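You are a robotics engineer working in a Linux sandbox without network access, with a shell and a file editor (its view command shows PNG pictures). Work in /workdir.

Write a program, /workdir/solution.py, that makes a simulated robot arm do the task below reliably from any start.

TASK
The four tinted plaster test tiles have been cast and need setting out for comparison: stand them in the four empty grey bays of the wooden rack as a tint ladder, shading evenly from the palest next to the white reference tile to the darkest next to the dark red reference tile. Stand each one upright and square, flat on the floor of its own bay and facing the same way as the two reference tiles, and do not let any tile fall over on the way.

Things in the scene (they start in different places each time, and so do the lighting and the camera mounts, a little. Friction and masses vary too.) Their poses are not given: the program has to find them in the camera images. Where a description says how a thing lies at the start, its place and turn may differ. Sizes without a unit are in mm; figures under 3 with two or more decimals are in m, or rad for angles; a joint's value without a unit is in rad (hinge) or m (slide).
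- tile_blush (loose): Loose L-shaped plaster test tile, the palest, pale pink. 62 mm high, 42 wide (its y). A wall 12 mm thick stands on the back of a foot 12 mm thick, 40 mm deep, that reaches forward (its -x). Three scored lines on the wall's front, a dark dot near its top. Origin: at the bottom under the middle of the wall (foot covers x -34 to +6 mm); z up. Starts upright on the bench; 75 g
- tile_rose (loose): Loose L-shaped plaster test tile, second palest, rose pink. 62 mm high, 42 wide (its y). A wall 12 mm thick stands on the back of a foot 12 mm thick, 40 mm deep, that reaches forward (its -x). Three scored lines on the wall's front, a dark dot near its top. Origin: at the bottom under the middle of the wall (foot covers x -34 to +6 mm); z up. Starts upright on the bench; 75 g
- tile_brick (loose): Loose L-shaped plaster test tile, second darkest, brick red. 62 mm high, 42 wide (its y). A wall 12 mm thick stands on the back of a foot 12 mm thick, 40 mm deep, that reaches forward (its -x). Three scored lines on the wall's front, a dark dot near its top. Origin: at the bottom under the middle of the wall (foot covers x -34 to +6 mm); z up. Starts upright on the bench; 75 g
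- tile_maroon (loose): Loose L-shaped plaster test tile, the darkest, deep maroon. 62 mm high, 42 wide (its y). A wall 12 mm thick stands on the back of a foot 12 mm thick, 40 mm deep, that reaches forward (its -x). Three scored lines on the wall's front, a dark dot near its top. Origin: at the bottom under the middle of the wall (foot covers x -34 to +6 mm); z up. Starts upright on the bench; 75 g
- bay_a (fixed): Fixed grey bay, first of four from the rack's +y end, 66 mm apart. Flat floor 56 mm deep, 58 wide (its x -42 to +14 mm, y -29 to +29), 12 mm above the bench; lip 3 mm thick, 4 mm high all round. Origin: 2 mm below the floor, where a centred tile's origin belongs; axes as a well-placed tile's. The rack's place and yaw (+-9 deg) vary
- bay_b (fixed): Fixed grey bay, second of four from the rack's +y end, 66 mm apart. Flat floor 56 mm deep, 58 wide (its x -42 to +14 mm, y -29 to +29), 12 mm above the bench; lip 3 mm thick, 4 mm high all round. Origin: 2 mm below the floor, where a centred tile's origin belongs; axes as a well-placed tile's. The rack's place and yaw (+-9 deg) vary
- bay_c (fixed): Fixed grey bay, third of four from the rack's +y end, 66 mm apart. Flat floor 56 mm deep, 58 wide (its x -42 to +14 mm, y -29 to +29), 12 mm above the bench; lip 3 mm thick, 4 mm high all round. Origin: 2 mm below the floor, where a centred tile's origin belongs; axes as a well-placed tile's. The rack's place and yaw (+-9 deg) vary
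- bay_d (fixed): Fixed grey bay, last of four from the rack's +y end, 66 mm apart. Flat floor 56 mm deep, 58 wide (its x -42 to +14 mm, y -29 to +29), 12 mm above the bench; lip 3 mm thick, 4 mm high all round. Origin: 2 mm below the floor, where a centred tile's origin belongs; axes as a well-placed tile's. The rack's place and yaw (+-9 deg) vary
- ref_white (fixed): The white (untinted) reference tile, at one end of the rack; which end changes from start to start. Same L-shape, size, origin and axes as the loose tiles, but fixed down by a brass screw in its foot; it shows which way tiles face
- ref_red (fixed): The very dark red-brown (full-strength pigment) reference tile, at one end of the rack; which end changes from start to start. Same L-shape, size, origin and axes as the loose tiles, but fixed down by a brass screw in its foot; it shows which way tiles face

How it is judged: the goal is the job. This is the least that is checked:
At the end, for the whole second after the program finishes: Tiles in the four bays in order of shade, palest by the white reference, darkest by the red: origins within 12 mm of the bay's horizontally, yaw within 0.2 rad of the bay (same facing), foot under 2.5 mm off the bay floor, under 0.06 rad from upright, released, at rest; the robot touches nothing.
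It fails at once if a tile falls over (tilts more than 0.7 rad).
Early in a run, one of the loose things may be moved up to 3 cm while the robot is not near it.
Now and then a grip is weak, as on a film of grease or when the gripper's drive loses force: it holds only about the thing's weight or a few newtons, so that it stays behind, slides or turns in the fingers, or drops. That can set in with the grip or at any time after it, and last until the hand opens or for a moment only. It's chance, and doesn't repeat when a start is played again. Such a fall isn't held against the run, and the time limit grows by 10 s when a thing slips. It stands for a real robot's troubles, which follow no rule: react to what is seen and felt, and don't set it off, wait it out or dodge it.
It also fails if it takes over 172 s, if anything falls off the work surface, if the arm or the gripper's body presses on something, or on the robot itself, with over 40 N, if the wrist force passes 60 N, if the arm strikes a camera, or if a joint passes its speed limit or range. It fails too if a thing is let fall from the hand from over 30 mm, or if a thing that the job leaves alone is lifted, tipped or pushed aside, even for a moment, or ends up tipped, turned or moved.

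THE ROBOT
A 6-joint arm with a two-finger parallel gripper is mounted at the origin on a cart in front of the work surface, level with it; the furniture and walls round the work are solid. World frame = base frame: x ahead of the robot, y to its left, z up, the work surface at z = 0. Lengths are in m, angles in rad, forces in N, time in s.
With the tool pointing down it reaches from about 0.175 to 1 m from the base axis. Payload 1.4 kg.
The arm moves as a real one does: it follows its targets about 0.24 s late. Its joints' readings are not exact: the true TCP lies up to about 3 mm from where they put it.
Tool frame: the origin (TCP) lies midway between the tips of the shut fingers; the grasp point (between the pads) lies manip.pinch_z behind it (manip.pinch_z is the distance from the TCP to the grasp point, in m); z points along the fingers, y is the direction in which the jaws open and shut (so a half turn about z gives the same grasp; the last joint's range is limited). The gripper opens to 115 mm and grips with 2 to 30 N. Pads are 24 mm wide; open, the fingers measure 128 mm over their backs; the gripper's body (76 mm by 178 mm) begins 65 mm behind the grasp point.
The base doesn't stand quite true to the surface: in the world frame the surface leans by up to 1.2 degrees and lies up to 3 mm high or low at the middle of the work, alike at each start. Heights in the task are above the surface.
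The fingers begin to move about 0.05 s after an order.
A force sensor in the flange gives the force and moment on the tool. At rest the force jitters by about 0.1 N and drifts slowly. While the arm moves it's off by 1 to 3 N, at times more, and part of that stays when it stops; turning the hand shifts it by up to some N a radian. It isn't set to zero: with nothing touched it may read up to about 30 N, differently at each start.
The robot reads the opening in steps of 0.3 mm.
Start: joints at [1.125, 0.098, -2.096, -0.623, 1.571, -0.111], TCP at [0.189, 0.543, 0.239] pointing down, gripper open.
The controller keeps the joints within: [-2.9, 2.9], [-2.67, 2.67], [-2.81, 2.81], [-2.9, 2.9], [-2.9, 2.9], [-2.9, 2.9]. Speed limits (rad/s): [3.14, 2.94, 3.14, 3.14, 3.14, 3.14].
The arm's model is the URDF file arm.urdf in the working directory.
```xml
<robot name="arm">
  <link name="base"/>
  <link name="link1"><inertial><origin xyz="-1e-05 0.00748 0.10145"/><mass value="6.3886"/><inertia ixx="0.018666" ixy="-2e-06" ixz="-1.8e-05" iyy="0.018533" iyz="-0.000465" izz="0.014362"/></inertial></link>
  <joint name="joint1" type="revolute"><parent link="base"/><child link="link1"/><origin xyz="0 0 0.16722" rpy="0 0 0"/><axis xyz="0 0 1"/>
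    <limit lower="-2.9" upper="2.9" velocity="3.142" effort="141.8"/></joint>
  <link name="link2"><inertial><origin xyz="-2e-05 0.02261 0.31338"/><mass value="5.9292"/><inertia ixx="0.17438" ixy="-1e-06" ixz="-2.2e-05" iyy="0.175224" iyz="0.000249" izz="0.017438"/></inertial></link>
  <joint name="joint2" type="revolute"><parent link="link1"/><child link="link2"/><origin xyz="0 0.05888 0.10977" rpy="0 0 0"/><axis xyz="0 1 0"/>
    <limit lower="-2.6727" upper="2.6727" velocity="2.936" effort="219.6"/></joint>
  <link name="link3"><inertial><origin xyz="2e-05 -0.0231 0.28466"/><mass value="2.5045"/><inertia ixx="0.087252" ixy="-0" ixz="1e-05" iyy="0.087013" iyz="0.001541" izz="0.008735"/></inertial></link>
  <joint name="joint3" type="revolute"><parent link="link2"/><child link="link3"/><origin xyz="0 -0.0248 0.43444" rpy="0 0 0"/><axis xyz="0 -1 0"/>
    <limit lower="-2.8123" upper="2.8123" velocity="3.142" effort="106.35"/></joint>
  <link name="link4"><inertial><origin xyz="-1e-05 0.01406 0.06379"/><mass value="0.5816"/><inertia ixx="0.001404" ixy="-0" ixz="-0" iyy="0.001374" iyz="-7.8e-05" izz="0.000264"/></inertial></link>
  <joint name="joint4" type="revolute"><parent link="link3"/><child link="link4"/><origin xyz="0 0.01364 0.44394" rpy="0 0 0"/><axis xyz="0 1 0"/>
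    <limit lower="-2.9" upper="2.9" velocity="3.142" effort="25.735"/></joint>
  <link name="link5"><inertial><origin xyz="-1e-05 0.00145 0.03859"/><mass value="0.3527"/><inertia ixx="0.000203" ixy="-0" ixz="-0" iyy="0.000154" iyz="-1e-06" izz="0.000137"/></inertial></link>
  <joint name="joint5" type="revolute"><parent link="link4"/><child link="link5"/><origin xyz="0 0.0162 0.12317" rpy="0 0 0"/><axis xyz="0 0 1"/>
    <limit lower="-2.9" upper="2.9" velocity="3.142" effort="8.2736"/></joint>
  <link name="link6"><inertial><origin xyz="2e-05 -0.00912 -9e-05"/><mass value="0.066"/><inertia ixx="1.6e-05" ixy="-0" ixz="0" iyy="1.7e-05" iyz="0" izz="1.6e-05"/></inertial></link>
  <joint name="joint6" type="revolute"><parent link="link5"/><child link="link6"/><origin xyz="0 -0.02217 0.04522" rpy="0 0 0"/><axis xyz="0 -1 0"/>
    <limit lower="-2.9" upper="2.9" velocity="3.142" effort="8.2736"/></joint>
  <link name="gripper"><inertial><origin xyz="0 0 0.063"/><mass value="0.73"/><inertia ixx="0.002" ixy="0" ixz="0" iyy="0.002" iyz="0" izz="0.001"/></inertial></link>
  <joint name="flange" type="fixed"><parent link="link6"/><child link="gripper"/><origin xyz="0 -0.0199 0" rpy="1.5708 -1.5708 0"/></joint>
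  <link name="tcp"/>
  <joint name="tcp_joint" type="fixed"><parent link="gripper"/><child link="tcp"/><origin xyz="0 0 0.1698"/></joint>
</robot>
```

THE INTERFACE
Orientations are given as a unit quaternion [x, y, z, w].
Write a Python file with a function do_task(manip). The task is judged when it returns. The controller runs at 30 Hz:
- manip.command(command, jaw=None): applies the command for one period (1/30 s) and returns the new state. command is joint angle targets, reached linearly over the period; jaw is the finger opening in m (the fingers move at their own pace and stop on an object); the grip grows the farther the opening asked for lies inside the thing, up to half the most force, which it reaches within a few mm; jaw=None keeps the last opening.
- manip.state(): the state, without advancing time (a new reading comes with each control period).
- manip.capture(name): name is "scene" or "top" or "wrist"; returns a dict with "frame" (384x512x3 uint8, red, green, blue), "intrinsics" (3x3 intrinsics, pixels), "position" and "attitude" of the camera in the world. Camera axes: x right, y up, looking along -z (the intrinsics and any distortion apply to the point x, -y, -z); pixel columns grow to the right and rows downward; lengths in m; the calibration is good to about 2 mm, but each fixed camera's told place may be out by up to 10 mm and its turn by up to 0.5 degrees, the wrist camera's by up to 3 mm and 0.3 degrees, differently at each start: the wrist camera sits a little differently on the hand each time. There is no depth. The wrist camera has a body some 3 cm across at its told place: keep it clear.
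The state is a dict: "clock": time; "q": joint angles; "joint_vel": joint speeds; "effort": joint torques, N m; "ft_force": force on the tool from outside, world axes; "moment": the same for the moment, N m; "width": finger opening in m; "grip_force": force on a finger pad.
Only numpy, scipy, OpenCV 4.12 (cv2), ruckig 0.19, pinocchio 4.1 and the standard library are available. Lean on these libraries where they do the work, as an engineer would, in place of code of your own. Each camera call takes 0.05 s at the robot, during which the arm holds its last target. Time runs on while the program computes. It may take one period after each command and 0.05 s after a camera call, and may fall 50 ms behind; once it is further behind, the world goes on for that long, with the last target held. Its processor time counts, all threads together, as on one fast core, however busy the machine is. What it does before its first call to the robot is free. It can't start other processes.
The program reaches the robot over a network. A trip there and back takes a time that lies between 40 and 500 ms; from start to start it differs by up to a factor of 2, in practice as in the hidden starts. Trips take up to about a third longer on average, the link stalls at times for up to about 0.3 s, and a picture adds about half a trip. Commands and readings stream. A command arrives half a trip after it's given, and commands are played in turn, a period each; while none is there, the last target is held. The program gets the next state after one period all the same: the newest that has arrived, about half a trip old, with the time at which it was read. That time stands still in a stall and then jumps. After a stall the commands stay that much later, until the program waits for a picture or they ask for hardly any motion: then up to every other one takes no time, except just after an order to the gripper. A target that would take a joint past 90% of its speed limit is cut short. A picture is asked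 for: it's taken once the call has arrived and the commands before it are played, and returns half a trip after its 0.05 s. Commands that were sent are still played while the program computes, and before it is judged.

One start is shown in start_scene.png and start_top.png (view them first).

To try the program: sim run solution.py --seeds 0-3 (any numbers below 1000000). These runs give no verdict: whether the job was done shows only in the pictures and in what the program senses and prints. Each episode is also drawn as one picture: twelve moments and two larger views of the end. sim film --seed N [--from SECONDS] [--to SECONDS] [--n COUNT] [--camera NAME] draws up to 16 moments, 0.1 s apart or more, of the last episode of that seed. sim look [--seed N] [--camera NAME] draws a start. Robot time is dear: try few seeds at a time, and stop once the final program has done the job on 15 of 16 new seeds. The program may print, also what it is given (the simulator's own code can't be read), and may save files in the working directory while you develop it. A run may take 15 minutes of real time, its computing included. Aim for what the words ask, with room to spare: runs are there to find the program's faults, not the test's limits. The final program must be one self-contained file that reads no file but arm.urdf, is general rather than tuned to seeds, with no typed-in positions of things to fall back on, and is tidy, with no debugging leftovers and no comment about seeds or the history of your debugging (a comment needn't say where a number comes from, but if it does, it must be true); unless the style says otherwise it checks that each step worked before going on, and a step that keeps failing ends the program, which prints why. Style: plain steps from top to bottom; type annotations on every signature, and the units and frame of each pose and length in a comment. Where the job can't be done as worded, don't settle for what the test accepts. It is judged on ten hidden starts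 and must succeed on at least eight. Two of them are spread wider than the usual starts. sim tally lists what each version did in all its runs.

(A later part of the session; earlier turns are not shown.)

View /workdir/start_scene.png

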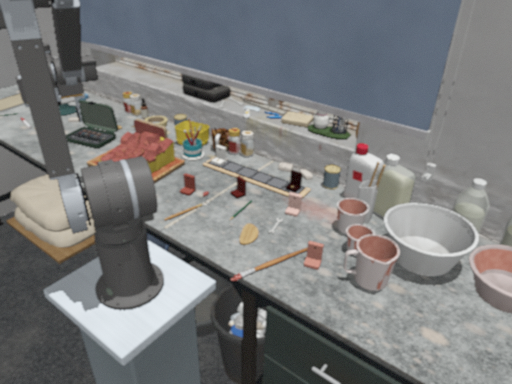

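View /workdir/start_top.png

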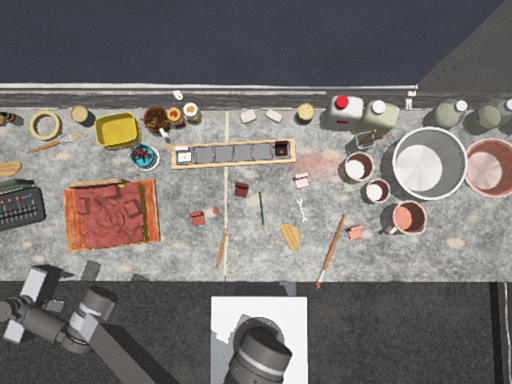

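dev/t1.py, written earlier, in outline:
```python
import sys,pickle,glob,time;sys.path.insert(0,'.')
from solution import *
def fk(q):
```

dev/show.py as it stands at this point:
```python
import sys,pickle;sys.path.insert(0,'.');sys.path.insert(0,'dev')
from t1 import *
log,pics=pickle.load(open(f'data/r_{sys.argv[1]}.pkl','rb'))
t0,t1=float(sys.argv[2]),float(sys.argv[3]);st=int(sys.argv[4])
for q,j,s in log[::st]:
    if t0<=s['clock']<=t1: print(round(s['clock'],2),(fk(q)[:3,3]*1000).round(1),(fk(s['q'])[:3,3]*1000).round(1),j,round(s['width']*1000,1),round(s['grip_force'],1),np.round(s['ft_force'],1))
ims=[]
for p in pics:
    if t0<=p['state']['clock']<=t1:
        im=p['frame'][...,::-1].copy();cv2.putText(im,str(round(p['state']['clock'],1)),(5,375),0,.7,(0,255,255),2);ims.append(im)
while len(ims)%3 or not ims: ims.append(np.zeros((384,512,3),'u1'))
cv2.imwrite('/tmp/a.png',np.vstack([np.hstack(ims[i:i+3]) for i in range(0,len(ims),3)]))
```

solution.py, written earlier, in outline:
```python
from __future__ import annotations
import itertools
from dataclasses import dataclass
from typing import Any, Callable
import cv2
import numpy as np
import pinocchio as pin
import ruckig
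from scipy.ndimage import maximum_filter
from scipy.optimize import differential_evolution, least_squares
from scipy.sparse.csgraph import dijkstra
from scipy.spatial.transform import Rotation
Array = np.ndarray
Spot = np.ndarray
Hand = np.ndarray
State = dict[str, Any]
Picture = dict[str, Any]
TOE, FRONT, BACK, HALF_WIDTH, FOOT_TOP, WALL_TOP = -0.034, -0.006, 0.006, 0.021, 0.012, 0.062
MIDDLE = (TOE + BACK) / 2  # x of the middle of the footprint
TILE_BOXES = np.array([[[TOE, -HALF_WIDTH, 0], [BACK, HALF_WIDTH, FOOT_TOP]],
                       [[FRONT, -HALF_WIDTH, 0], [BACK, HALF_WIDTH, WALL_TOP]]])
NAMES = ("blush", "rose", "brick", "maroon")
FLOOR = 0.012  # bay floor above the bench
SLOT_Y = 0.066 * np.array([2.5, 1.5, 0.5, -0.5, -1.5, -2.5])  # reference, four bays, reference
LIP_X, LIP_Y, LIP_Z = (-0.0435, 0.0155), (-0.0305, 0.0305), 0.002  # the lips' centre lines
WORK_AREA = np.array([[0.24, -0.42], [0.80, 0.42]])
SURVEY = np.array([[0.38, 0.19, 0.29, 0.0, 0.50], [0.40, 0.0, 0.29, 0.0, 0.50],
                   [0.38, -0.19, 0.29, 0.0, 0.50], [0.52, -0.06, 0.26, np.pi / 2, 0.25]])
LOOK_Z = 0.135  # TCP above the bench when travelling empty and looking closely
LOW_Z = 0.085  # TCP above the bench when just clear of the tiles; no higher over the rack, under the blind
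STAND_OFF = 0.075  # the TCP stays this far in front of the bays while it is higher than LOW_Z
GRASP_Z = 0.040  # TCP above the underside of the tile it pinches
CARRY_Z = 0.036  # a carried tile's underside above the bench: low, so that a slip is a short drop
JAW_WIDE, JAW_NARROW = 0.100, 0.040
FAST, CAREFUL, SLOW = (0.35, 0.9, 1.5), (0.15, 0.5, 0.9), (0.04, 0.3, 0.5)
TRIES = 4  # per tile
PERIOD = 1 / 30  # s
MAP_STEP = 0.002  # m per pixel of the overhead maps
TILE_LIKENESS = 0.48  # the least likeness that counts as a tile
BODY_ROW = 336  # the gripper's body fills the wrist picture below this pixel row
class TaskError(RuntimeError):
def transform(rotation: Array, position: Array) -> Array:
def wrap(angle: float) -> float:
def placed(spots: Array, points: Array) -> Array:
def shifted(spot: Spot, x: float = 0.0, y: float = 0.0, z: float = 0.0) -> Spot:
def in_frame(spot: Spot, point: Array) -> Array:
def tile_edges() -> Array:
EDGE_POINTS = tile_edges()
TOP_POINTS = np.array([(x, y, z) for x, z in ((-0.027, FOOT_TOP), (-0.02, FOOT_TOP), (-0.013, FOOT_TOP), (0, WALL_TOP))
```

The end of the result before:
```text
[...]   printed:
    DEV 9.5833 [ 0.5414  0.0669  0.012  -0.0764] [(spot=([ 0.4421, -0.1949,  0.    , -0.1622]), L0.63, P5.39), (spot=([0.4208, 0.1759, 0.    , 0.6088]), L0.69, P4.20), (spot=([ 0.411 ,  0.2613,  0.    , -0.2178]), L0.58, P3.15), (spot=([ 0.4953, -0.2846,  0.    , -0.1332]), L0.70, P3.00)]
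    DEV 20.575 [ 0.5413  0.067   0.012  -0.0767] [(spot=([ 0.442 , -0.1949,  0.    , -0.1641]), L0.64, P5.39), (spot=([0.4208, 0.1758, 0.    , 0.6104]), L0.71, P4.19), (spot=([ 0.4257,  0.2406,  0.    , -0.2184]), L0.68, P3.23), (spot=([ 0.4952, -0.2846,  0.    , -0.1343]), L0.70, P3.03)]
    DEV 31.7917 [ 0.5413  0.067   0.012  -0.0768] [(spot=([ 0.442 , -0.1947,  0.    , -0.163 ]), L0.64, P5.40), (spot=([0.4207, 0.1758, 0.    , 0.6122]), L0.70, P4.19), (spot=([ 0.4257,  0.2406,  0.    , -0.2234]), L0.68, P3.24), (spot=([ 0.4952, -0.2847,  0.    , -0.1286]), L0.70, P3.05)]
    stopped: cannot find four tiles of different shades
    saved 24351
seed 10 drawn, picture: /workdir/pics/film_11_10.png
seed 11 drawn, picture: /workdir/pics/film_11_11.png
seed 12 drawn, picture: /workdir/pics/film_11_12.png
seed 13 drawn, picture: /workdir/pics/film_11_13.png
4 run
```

```bash
cd /workdir; cat > dev/col.py <<'E'
import sys,pickle,glob;sys.path.insert(0,'.');sys.path.insert(0,'dev')
from t1 import *
def load(k,n=0):
    log,pics=pickle.load(open(f'data/r_{k}.pkl','rb'))
    for c in pics:
        if c['qc'] is not None: c['free']=finger_free(c,fk(c['qc']),c['state']['width'])
    b,mt=calibrate(pics[n:n+4]);return log,pics,[View(c,b,mt) for c in pics if 'free' in c]
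FP=np.array([(FRONT,y,z) for y in (-.013,-.008,.008,.013) for z in (.02,.03,.04,.05)])
if __name__=='__main__':
  rows=[]
  for k in sys.argv[1:]:
    log,pics,V=load(k);V=V[:4];rack=find_rack(V);print(k);row=[]
    for s in find_loose_tiles(V,rack):
        o=''
        for v in V:
            t=on_top_faces(v,s.spot,v.colour);px=v.pixels(placed(s.spot,FP));ok=unhidden(FP,in_frame(s.spot,v.eye))&(sample(v.free,px)>.99)
            f=sample(v.colour,px)[ok]
            o+=(' | %3d %3d %3d'%tuple(np.median(t,0)) if likeness(v,s.spot)>.48 else ' |            ')+(' f %3d %3d %3d'%tuple(np.median(f,0)) if len(f)>5 and likeness(v,s.spot)>.48  else ' '*14)
        print('%.2f'%s.paleness,o)
    rows.append(np.hstack([v.colour[...,::-1] for v in V]).astype('u1'))
  cv2.imwrite('/tmp/a.png',np.vstack(rows[:4]))
E
python3 dev/col.py 24351 38683 30485 68109 18491
```

View /tmp/a.png

```text
24351
5.40  |                           |                           | 252 241 233 f 148 123 115 | 248 224 211              
4.20  |                           |                           | 222 143 125               | 226 150 131 f 126  88  78
3.16  | 119  69  65 f  81  49  47 |  92  39  35               |                           |                          
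3.00  |                           | 159  79  67 f  72  40  36 | 191 110  97 f  85  53  49 |                          
38683
5.42  | 249 240 232 f 112  91  86 | 241 219 204 f 105  85  79 |                           |                          
5.16  | 248 220 202 f 133  90  81 |                           |                           |                          
3.68  | 178  85  71               | 193 103  90 f  65  33  28 | 213 121 107 f  74  39  33 | 200 110  97              
3.10  | 104  37  31 f  60  23  20 | 129  64  60 f  51  24  22 | 117  51  46 f  38  14  12 | 127  70  66              
30485
5.22  | 246 216 193               | 248 224 206 f 190 152 137 |                           | 249 226 204              
4.31  | 234 159 135 f 114  73  61 | 211 132 111               |                           |                          
3.61  | 159  77  62               |                           | 177  95  80 f  97  49  40 | 192 110  94              
2.98  | 129  68  62 f  67  31  28 |                           |                           |                          
68109
5.06  |                           | 250 224 211 f 109  86  80 | 244 211 196 f 109  86  81 | 238 198 183              
3.58  |                           | 139  87  76 f 113  71  62 | 141  89  78 f  95  60  53 |                          
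3.01  | 176  82  68               |                           | 172  83  71 f  88  43  37 | 159  74  62 f  74  36  31
1.65  |  70  28  26 f  48  18  16 |                           |                           |  52  17  16              
18491
5.53  |                           | 233 234 219 f  98  78  70 | 241 244 238 f 111  94  84 | 237 241 229              
4.63  |                           | 233 175 149 f  95  59  50 | 234 164 138 f  80  49  42 | 235 177 151 f 123  79  68
3.91  | 193  90  72 f  58  27  22 | 205 104  86 f  70  33  27 | 209 105  87 f  68  31  26 | 232 138 120 f 155  87  75
2.55  | 115  40  34 f  44  15  13 | 131  59  53 f  47  19  16 | 118  43  38 f  37  11   9 |  89  48  45
```

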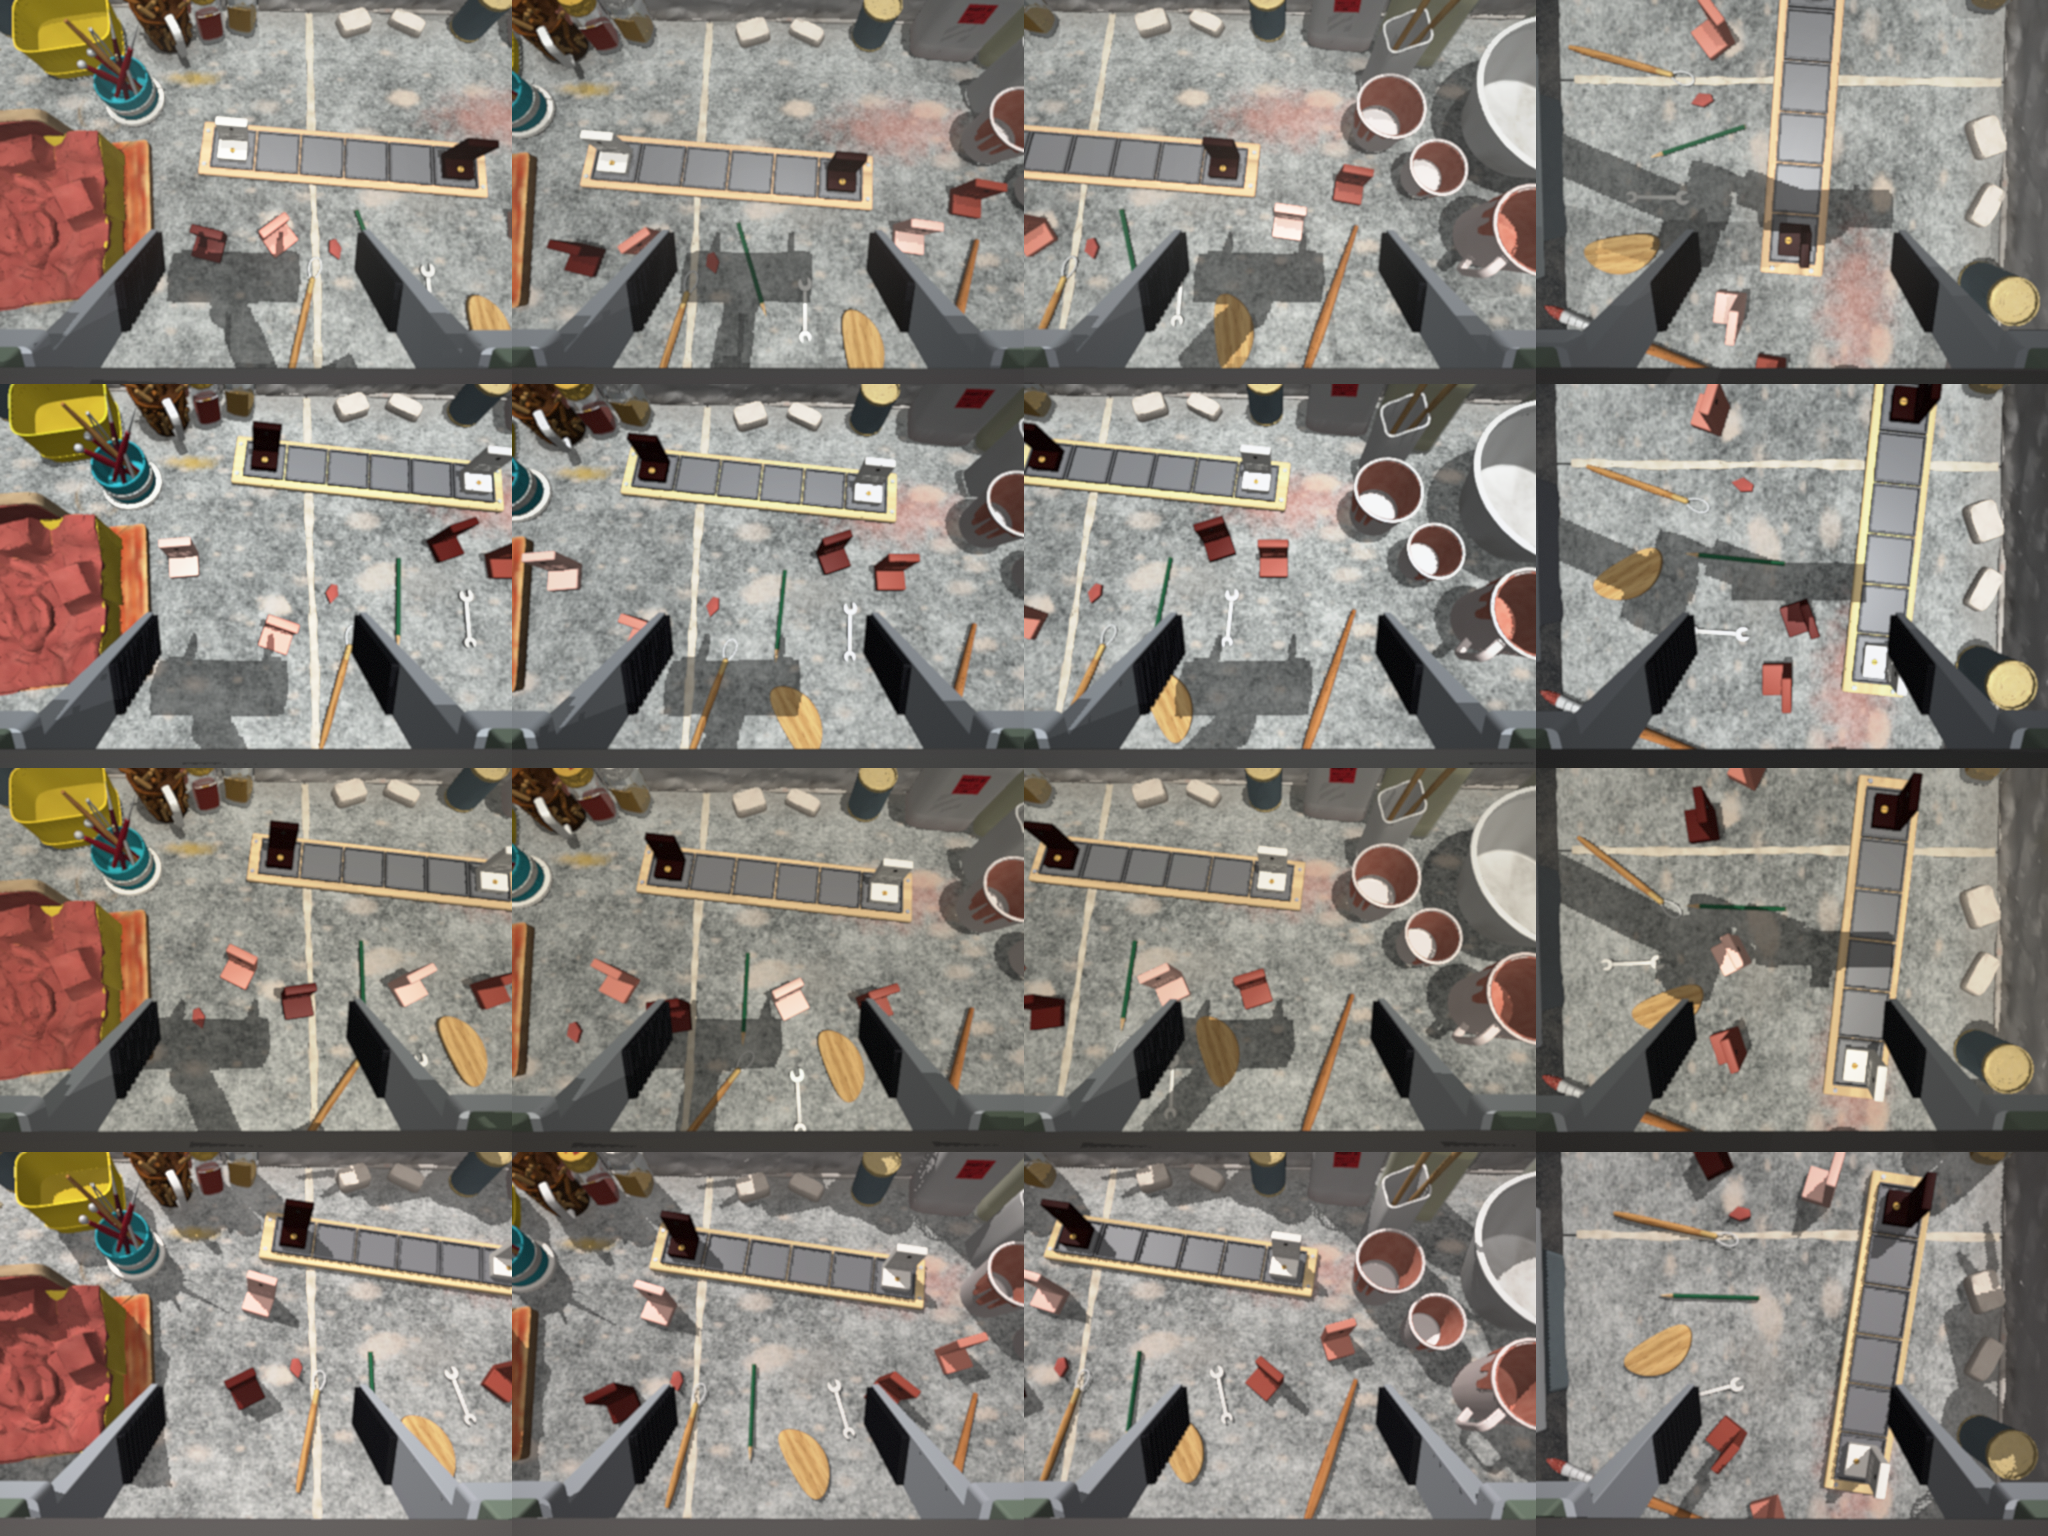

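```bash
cd /workdir; python3 dev/show.py 30485 22.6 26.2 2; cat > dev/ik.py <<'E'
import sys;sys.path.insert(0,'.')
from solution import *
np.set_printoptions(precision=3,suppress=True)
class M:
    def state(s): return dict(q=np.array([1.125,0.098,-2.096,-0.623,1.571,-0.111]))
    def command(s,q,j): return dict(q=q)
for h in [(.33,0,.33,0,.5),(.36,0,.33,0,.5),(.34,0,.36,0,.45),(.33,.2,.33,0,.5),(.33,-.2,.33,0,.5),(.40,0,.29,0,.5),(.4,-.2,.28,1.57,.27),(.4,.05,.28,1.57,.27),(.3,0,.135,1.57,0),(.3,0,.04,1.57,0),(.27,0,.135,1.57,0)]:
    a=Arm(M())
    try: a.move(np.array([.45,0,.3,0,0]),FAST);a.move(np.array(h),FAST);print(h,a.q,(a.tool_pose(a.q)@[.073,0,-.15,1])[:3])
    except Exception as e: print(h,e)
E
python3 dev/ik.py
```

```text
22.68 [641.8  22.4  75.7] [641.7  22.4  75.7] 0.0 12.1 15.0 [ 2.6 14.5  8.1]
22.75 [641.8  22.4  75.7] [641.7  22.4  75.7] 0.0 12.1 15.0 [ 2.7 14.7  7.8]
22.82 [641.8  22.4  75.7] [641.8  22.4  75.7] 0.0 12.1 15.0 [ 2.7 14.6  7.7]
22.88 [641.8  22.4  75.6] [641.8  22.4  75.7] 0.0 12.1 15.0 [ 2.7 14.3  8. ]
22.94 [641.8  22.4  74.7] [641.8  22.4  75.7] 0.0 12.1 15.0 [ 2.4 14.6  8. ]
23.02 [641.8  22.5  72.8] [641.8  22.4  75.7] 0.0 12.1 15.0 [ 2.7 14.6  7.9]
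23.07 [641.8  22.5  70.2] [641.8  22.4  75.7] 0.0 12.1 15.0 [ 2.7 14.6  7.8]
23.15 [641.8  22.5  67.5] [641.8  22.4  75.7] 0.0 12.1 15.0 [ 2.4 14.6  7.9]
23.21 [641.8  22.6  64.9] [641.8  22.4  75.6] 0.0 12.1 15.0 [ 2.4 14.8  8.1]
23.28 [641.8  22.6  62.2] [641.7  22.4  75.1] 0.0 12.1 15.0 [ 2.5 14.3  8.1]
23.34 [641.9  22.7  59.5] [641.8  22.4  74.3] 0.0 12.1 15.0 [ 2.9 13.5  8.3]
23.4 [641.9  22.7  56.9] [641.9  22.4  73.1] 0.0 12.1 15.0 [ 2.6 14.5  8.2]
23.48 [641.9  22.7  54.3] [641.9  22.4  70.7] 0.0 12.1 15.0 [ 2.2 14.2  8.5]
23.55 [641.9  22.8  52.2] [641.9  22.4  67.9] 0.0 12.1 15.0 [ 3.1 14.2  8.4]
23.58 [641.9  22.8  51.3] [641.9  22.4  66.6] 0.0 12.1 15.0 [ 3.1 14.9  8.5]
23.67 [641.9  22.8  51.2] [641.9  22.4  63.5] 0.0 12.1 15.0 [ 3.  14.6  8.1]
23.75 [641.9  22.8  51.2] [641.9  22.4  60.3] 0.0 12.1 15.0 [ 3.3 14.7  8.1]
23.81 [641.9  22.8  51.2] [641.8  22.4  58. ] 0.0 12.1 15.0 [ 2.8 14.7  7.6]
23.87 [641.9  22.8  51.2] [641.7  22.4  55.9] 0.0 12.1 15.0 [ 2.6 14.5  8.1]
23.92 [641.9  22.8  51.2] [641.6  22.4  54.2] 0.0 12.1 15.0 [ 3.2 14.9  7.9]
23.97 [641.9  22.8  51.2] [641.5  22.4  53. ] 0.0 12.1 15.0 [ 2.4 15.1  8. ]
24.07 [641.9  22.8  51.2] [641.6  22.4  51.7] 0.0 12.1 15.0 [ 2.3 14.2  8.4]
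24.15 [641.9  22.8  51.2] [641.7  22.4  51.6] 0.0 12.1 15.0 [ 2.6 14.2  8.4]
24.21 [641.9  22.8  51.2] [641.8  22.4  51.6] 0.0 12.1 15.0 [ 2.6 14.5  8.1]
24.27 [641.9  22.8  51.1] [641.9  22.4  51.6] 0.0 12.1 15.0 [ 2.9 14.3  8.4]
24.34 [641.9  22.8  50.5] [642.   22.5  51.6] 0.0 12.1 15.0 [ 2.7 14.3  8.4]
24.39 [641.9  22.8  49.8] [642.   22.5  51.6] 0.0 12.1 15.0 [ 2.9 14.4  8.3]
24.43 [641.9  22.8  49.7] [641.9  22.6  51.5] 0.0 12.1 15.0 [ 2.7 14.7  8.3]
24.55 [641.9  22.8  49.7] [641.9  22.7  51.3] 0.0 12.1 15.0 [ 2.9 14.3  8. ]
24.62 [641.9  22.8  49.7] [641.9  22.7  51.2] 0.0 12.1 15.0 [ 2.7 14.3  8.5]
24.68 [641.9  22.8  49.7] [642.   22.8  51. ] 0.0 12.1 15.0 [ 2.5 14.4  9.7]
24.74 [641.9  22.8  49.6] [642.3  22.7  51. ] 0.0 12.1 15.0 [ 2.5 14.4 11.5]
24.8 [641.9  22.8  49. ] [642.6  22.7  51. ] 0.0 12.1 15.0 [ 1.9 14.8 13.4]
24.84 [641.9  22.8  48.3] [642.7  22.7  51. ] 0.0 12.1 15.0 [ 1.9 14.8 14. ]
24.95 [641.9  22.8  48.2] [642.9  22.7  50.9] 0.0 12.1 15.0 [ 1.4 14.6 15.5]
25.01 [641.9  22.8  48.2] [642.9  22.7  51. ] 0.0 12.1 15.0 [ 1.2 14.6 15.3]
25.07 [641.9  22.8  48.2] [643.   22.7  50.9] 0.0 12.1 15.0 [ 0.9 14.7 15.7]
25.15 [641.9  22.8  48.2] [643.2  22.7  50.9] 0.0 12.1 15.0 [ 0.9 14.7 17.2]
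25.21 [641.9  22.8  48.2] [643.5  22.7  50.9] 0.0 12.1 15.0 [ 0.1 14.5 18.8]
25.27 [641.9  22.8  48.2] [643.8  22.6  50.9] 0.0 12.1 15.0 [ 0.5 14.5 19.3]
25.34 [641.9  22.8  48.2] [644.1  22.6  50.9] 0.04 12.1 15.0 [ 0.5 14.4 19.9]
25.42 [641.9  22.8  48.2] [644.2  22.6  50.9] 0.04 12.1 15.0 [ 0.4 14.4 20.5]
25.45 [641.9  22.8  48.2] [644.2  22.6  50.9] 0.04 12.1 15.0 [ 0.4 14.4 20.4]
25.55 [641.9  22.8  48.2] [644.2  22.6  50.9] 0.04 12.1 15.0 [ 0.5 14.4 20.3]
25.59 [641.9  22.8  48.2] [643.7  22.6  50.3] 0.04 13.8 0.0 [ 2.5 14.5  8.2]
25.68 [641.9  22.8  48.2] [642.8  22.8  48.9] 0.04 25.5 0.0 [ 2.5 14.7  8.9]
25.75 [641.9  22.8  48.2] [642.3  22.8  48.3] 0.04 35.0 0.0 [ 2.2 14.2  8.7]
25.82 [641.9  22.8  48.2] [642.1  22.8  48. ] 0.04 38.7 0.0 [ 2.4 14.5  8.9]
25.85 [641.9  22.8  48.4] [642.   22.8  47.9] 0.04 39.3 0.0 [ 2.9 14.5  8.9]
25.94 [641.9  22.8  49.8] [641.9  22.8  47.9] 0.04 39.9 0.0 [ 2.9 14.6  8.7]
25.99 [641.9  22.8  53.2] [641.9  22.9  47.9] 0.04 39.9 0.0 [ 2.7 14.8  8.7]
26.07 [641.9  22.7  58.8] [641.8  22.9  47.8] 0.04 39.9 0.0 [ 2.9 14.8  8.9]
26.14 [641.8  22.6  65.7] [641.8  22.9  47.8] 0.04 39.9 0.0 [ 2.5 14.4  8.9]
26.2 [641.8  22.5  72.8] [641.7  22.9  47.7] 0.04 39.9 0.0 [ 2.9 14.5  8.6]
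(0.33, 0, 0.33, 0, 0.5) [-0.284 -1.012 -2.74  -0.641  1.705 -0.25 ] [0.322 0.    0.497]
(0.36, 0, 0.33, 0, 0.5) [-0.25  -0.837 -2.707 -0.786  1.69  -0.22 ] [0.352 0.    0.497]
(0.34, 0, 0.36, 0, 0.45) [-0.261 -0.954 -2.635 -0.547  1.683 -0.236] [0.34  0.    0.527]
(0.33, 0.2, 0.33, 0, 0.5) [ 0.507 -0.643 -2.634 -0.867  1.336  0.454] [0.322 0.2   0.497]
(0.33, -0.2, 0.33, 0, 0.5) [-0.931 -0.712 -2.609 -0.641  1.966 -0.868] [ 0.322 -0.2    0.497]
(0.4, 0, 0.29, 0, 0.5) [-0.216 -0.533 -2.714 -1.101  1.674 -0.19 ] [0.392 0.    0.457]
(0.4, -0.2, 0.28, 1.57, 0.27) [-0.705 -0.227 -2.231 -0.256  1.775 -2.293] [ 0.4   -0.17   0.444]
(0.4, 0.05, 0.28, 1.57, 0.27) [-0.177 -0.424 -2.414 -0.37   1.837 -1.753] [0.4   0.08  0.444]
(0.3, 0, 0.135, 1.57, 0) the arm cannot reach [ 0.303 -0.     0.138  1.54   0.   ]
(0.3, 0, 0.04, 1.57, 0) the arm cannot reach [ 0.321 -0.     0.076  1.352  0.   ]
(0.27, 0, 0.135, 1.57, 0) the arm cannot reach [ 0.29  -0.     0.153  1.396  0.   ]
```

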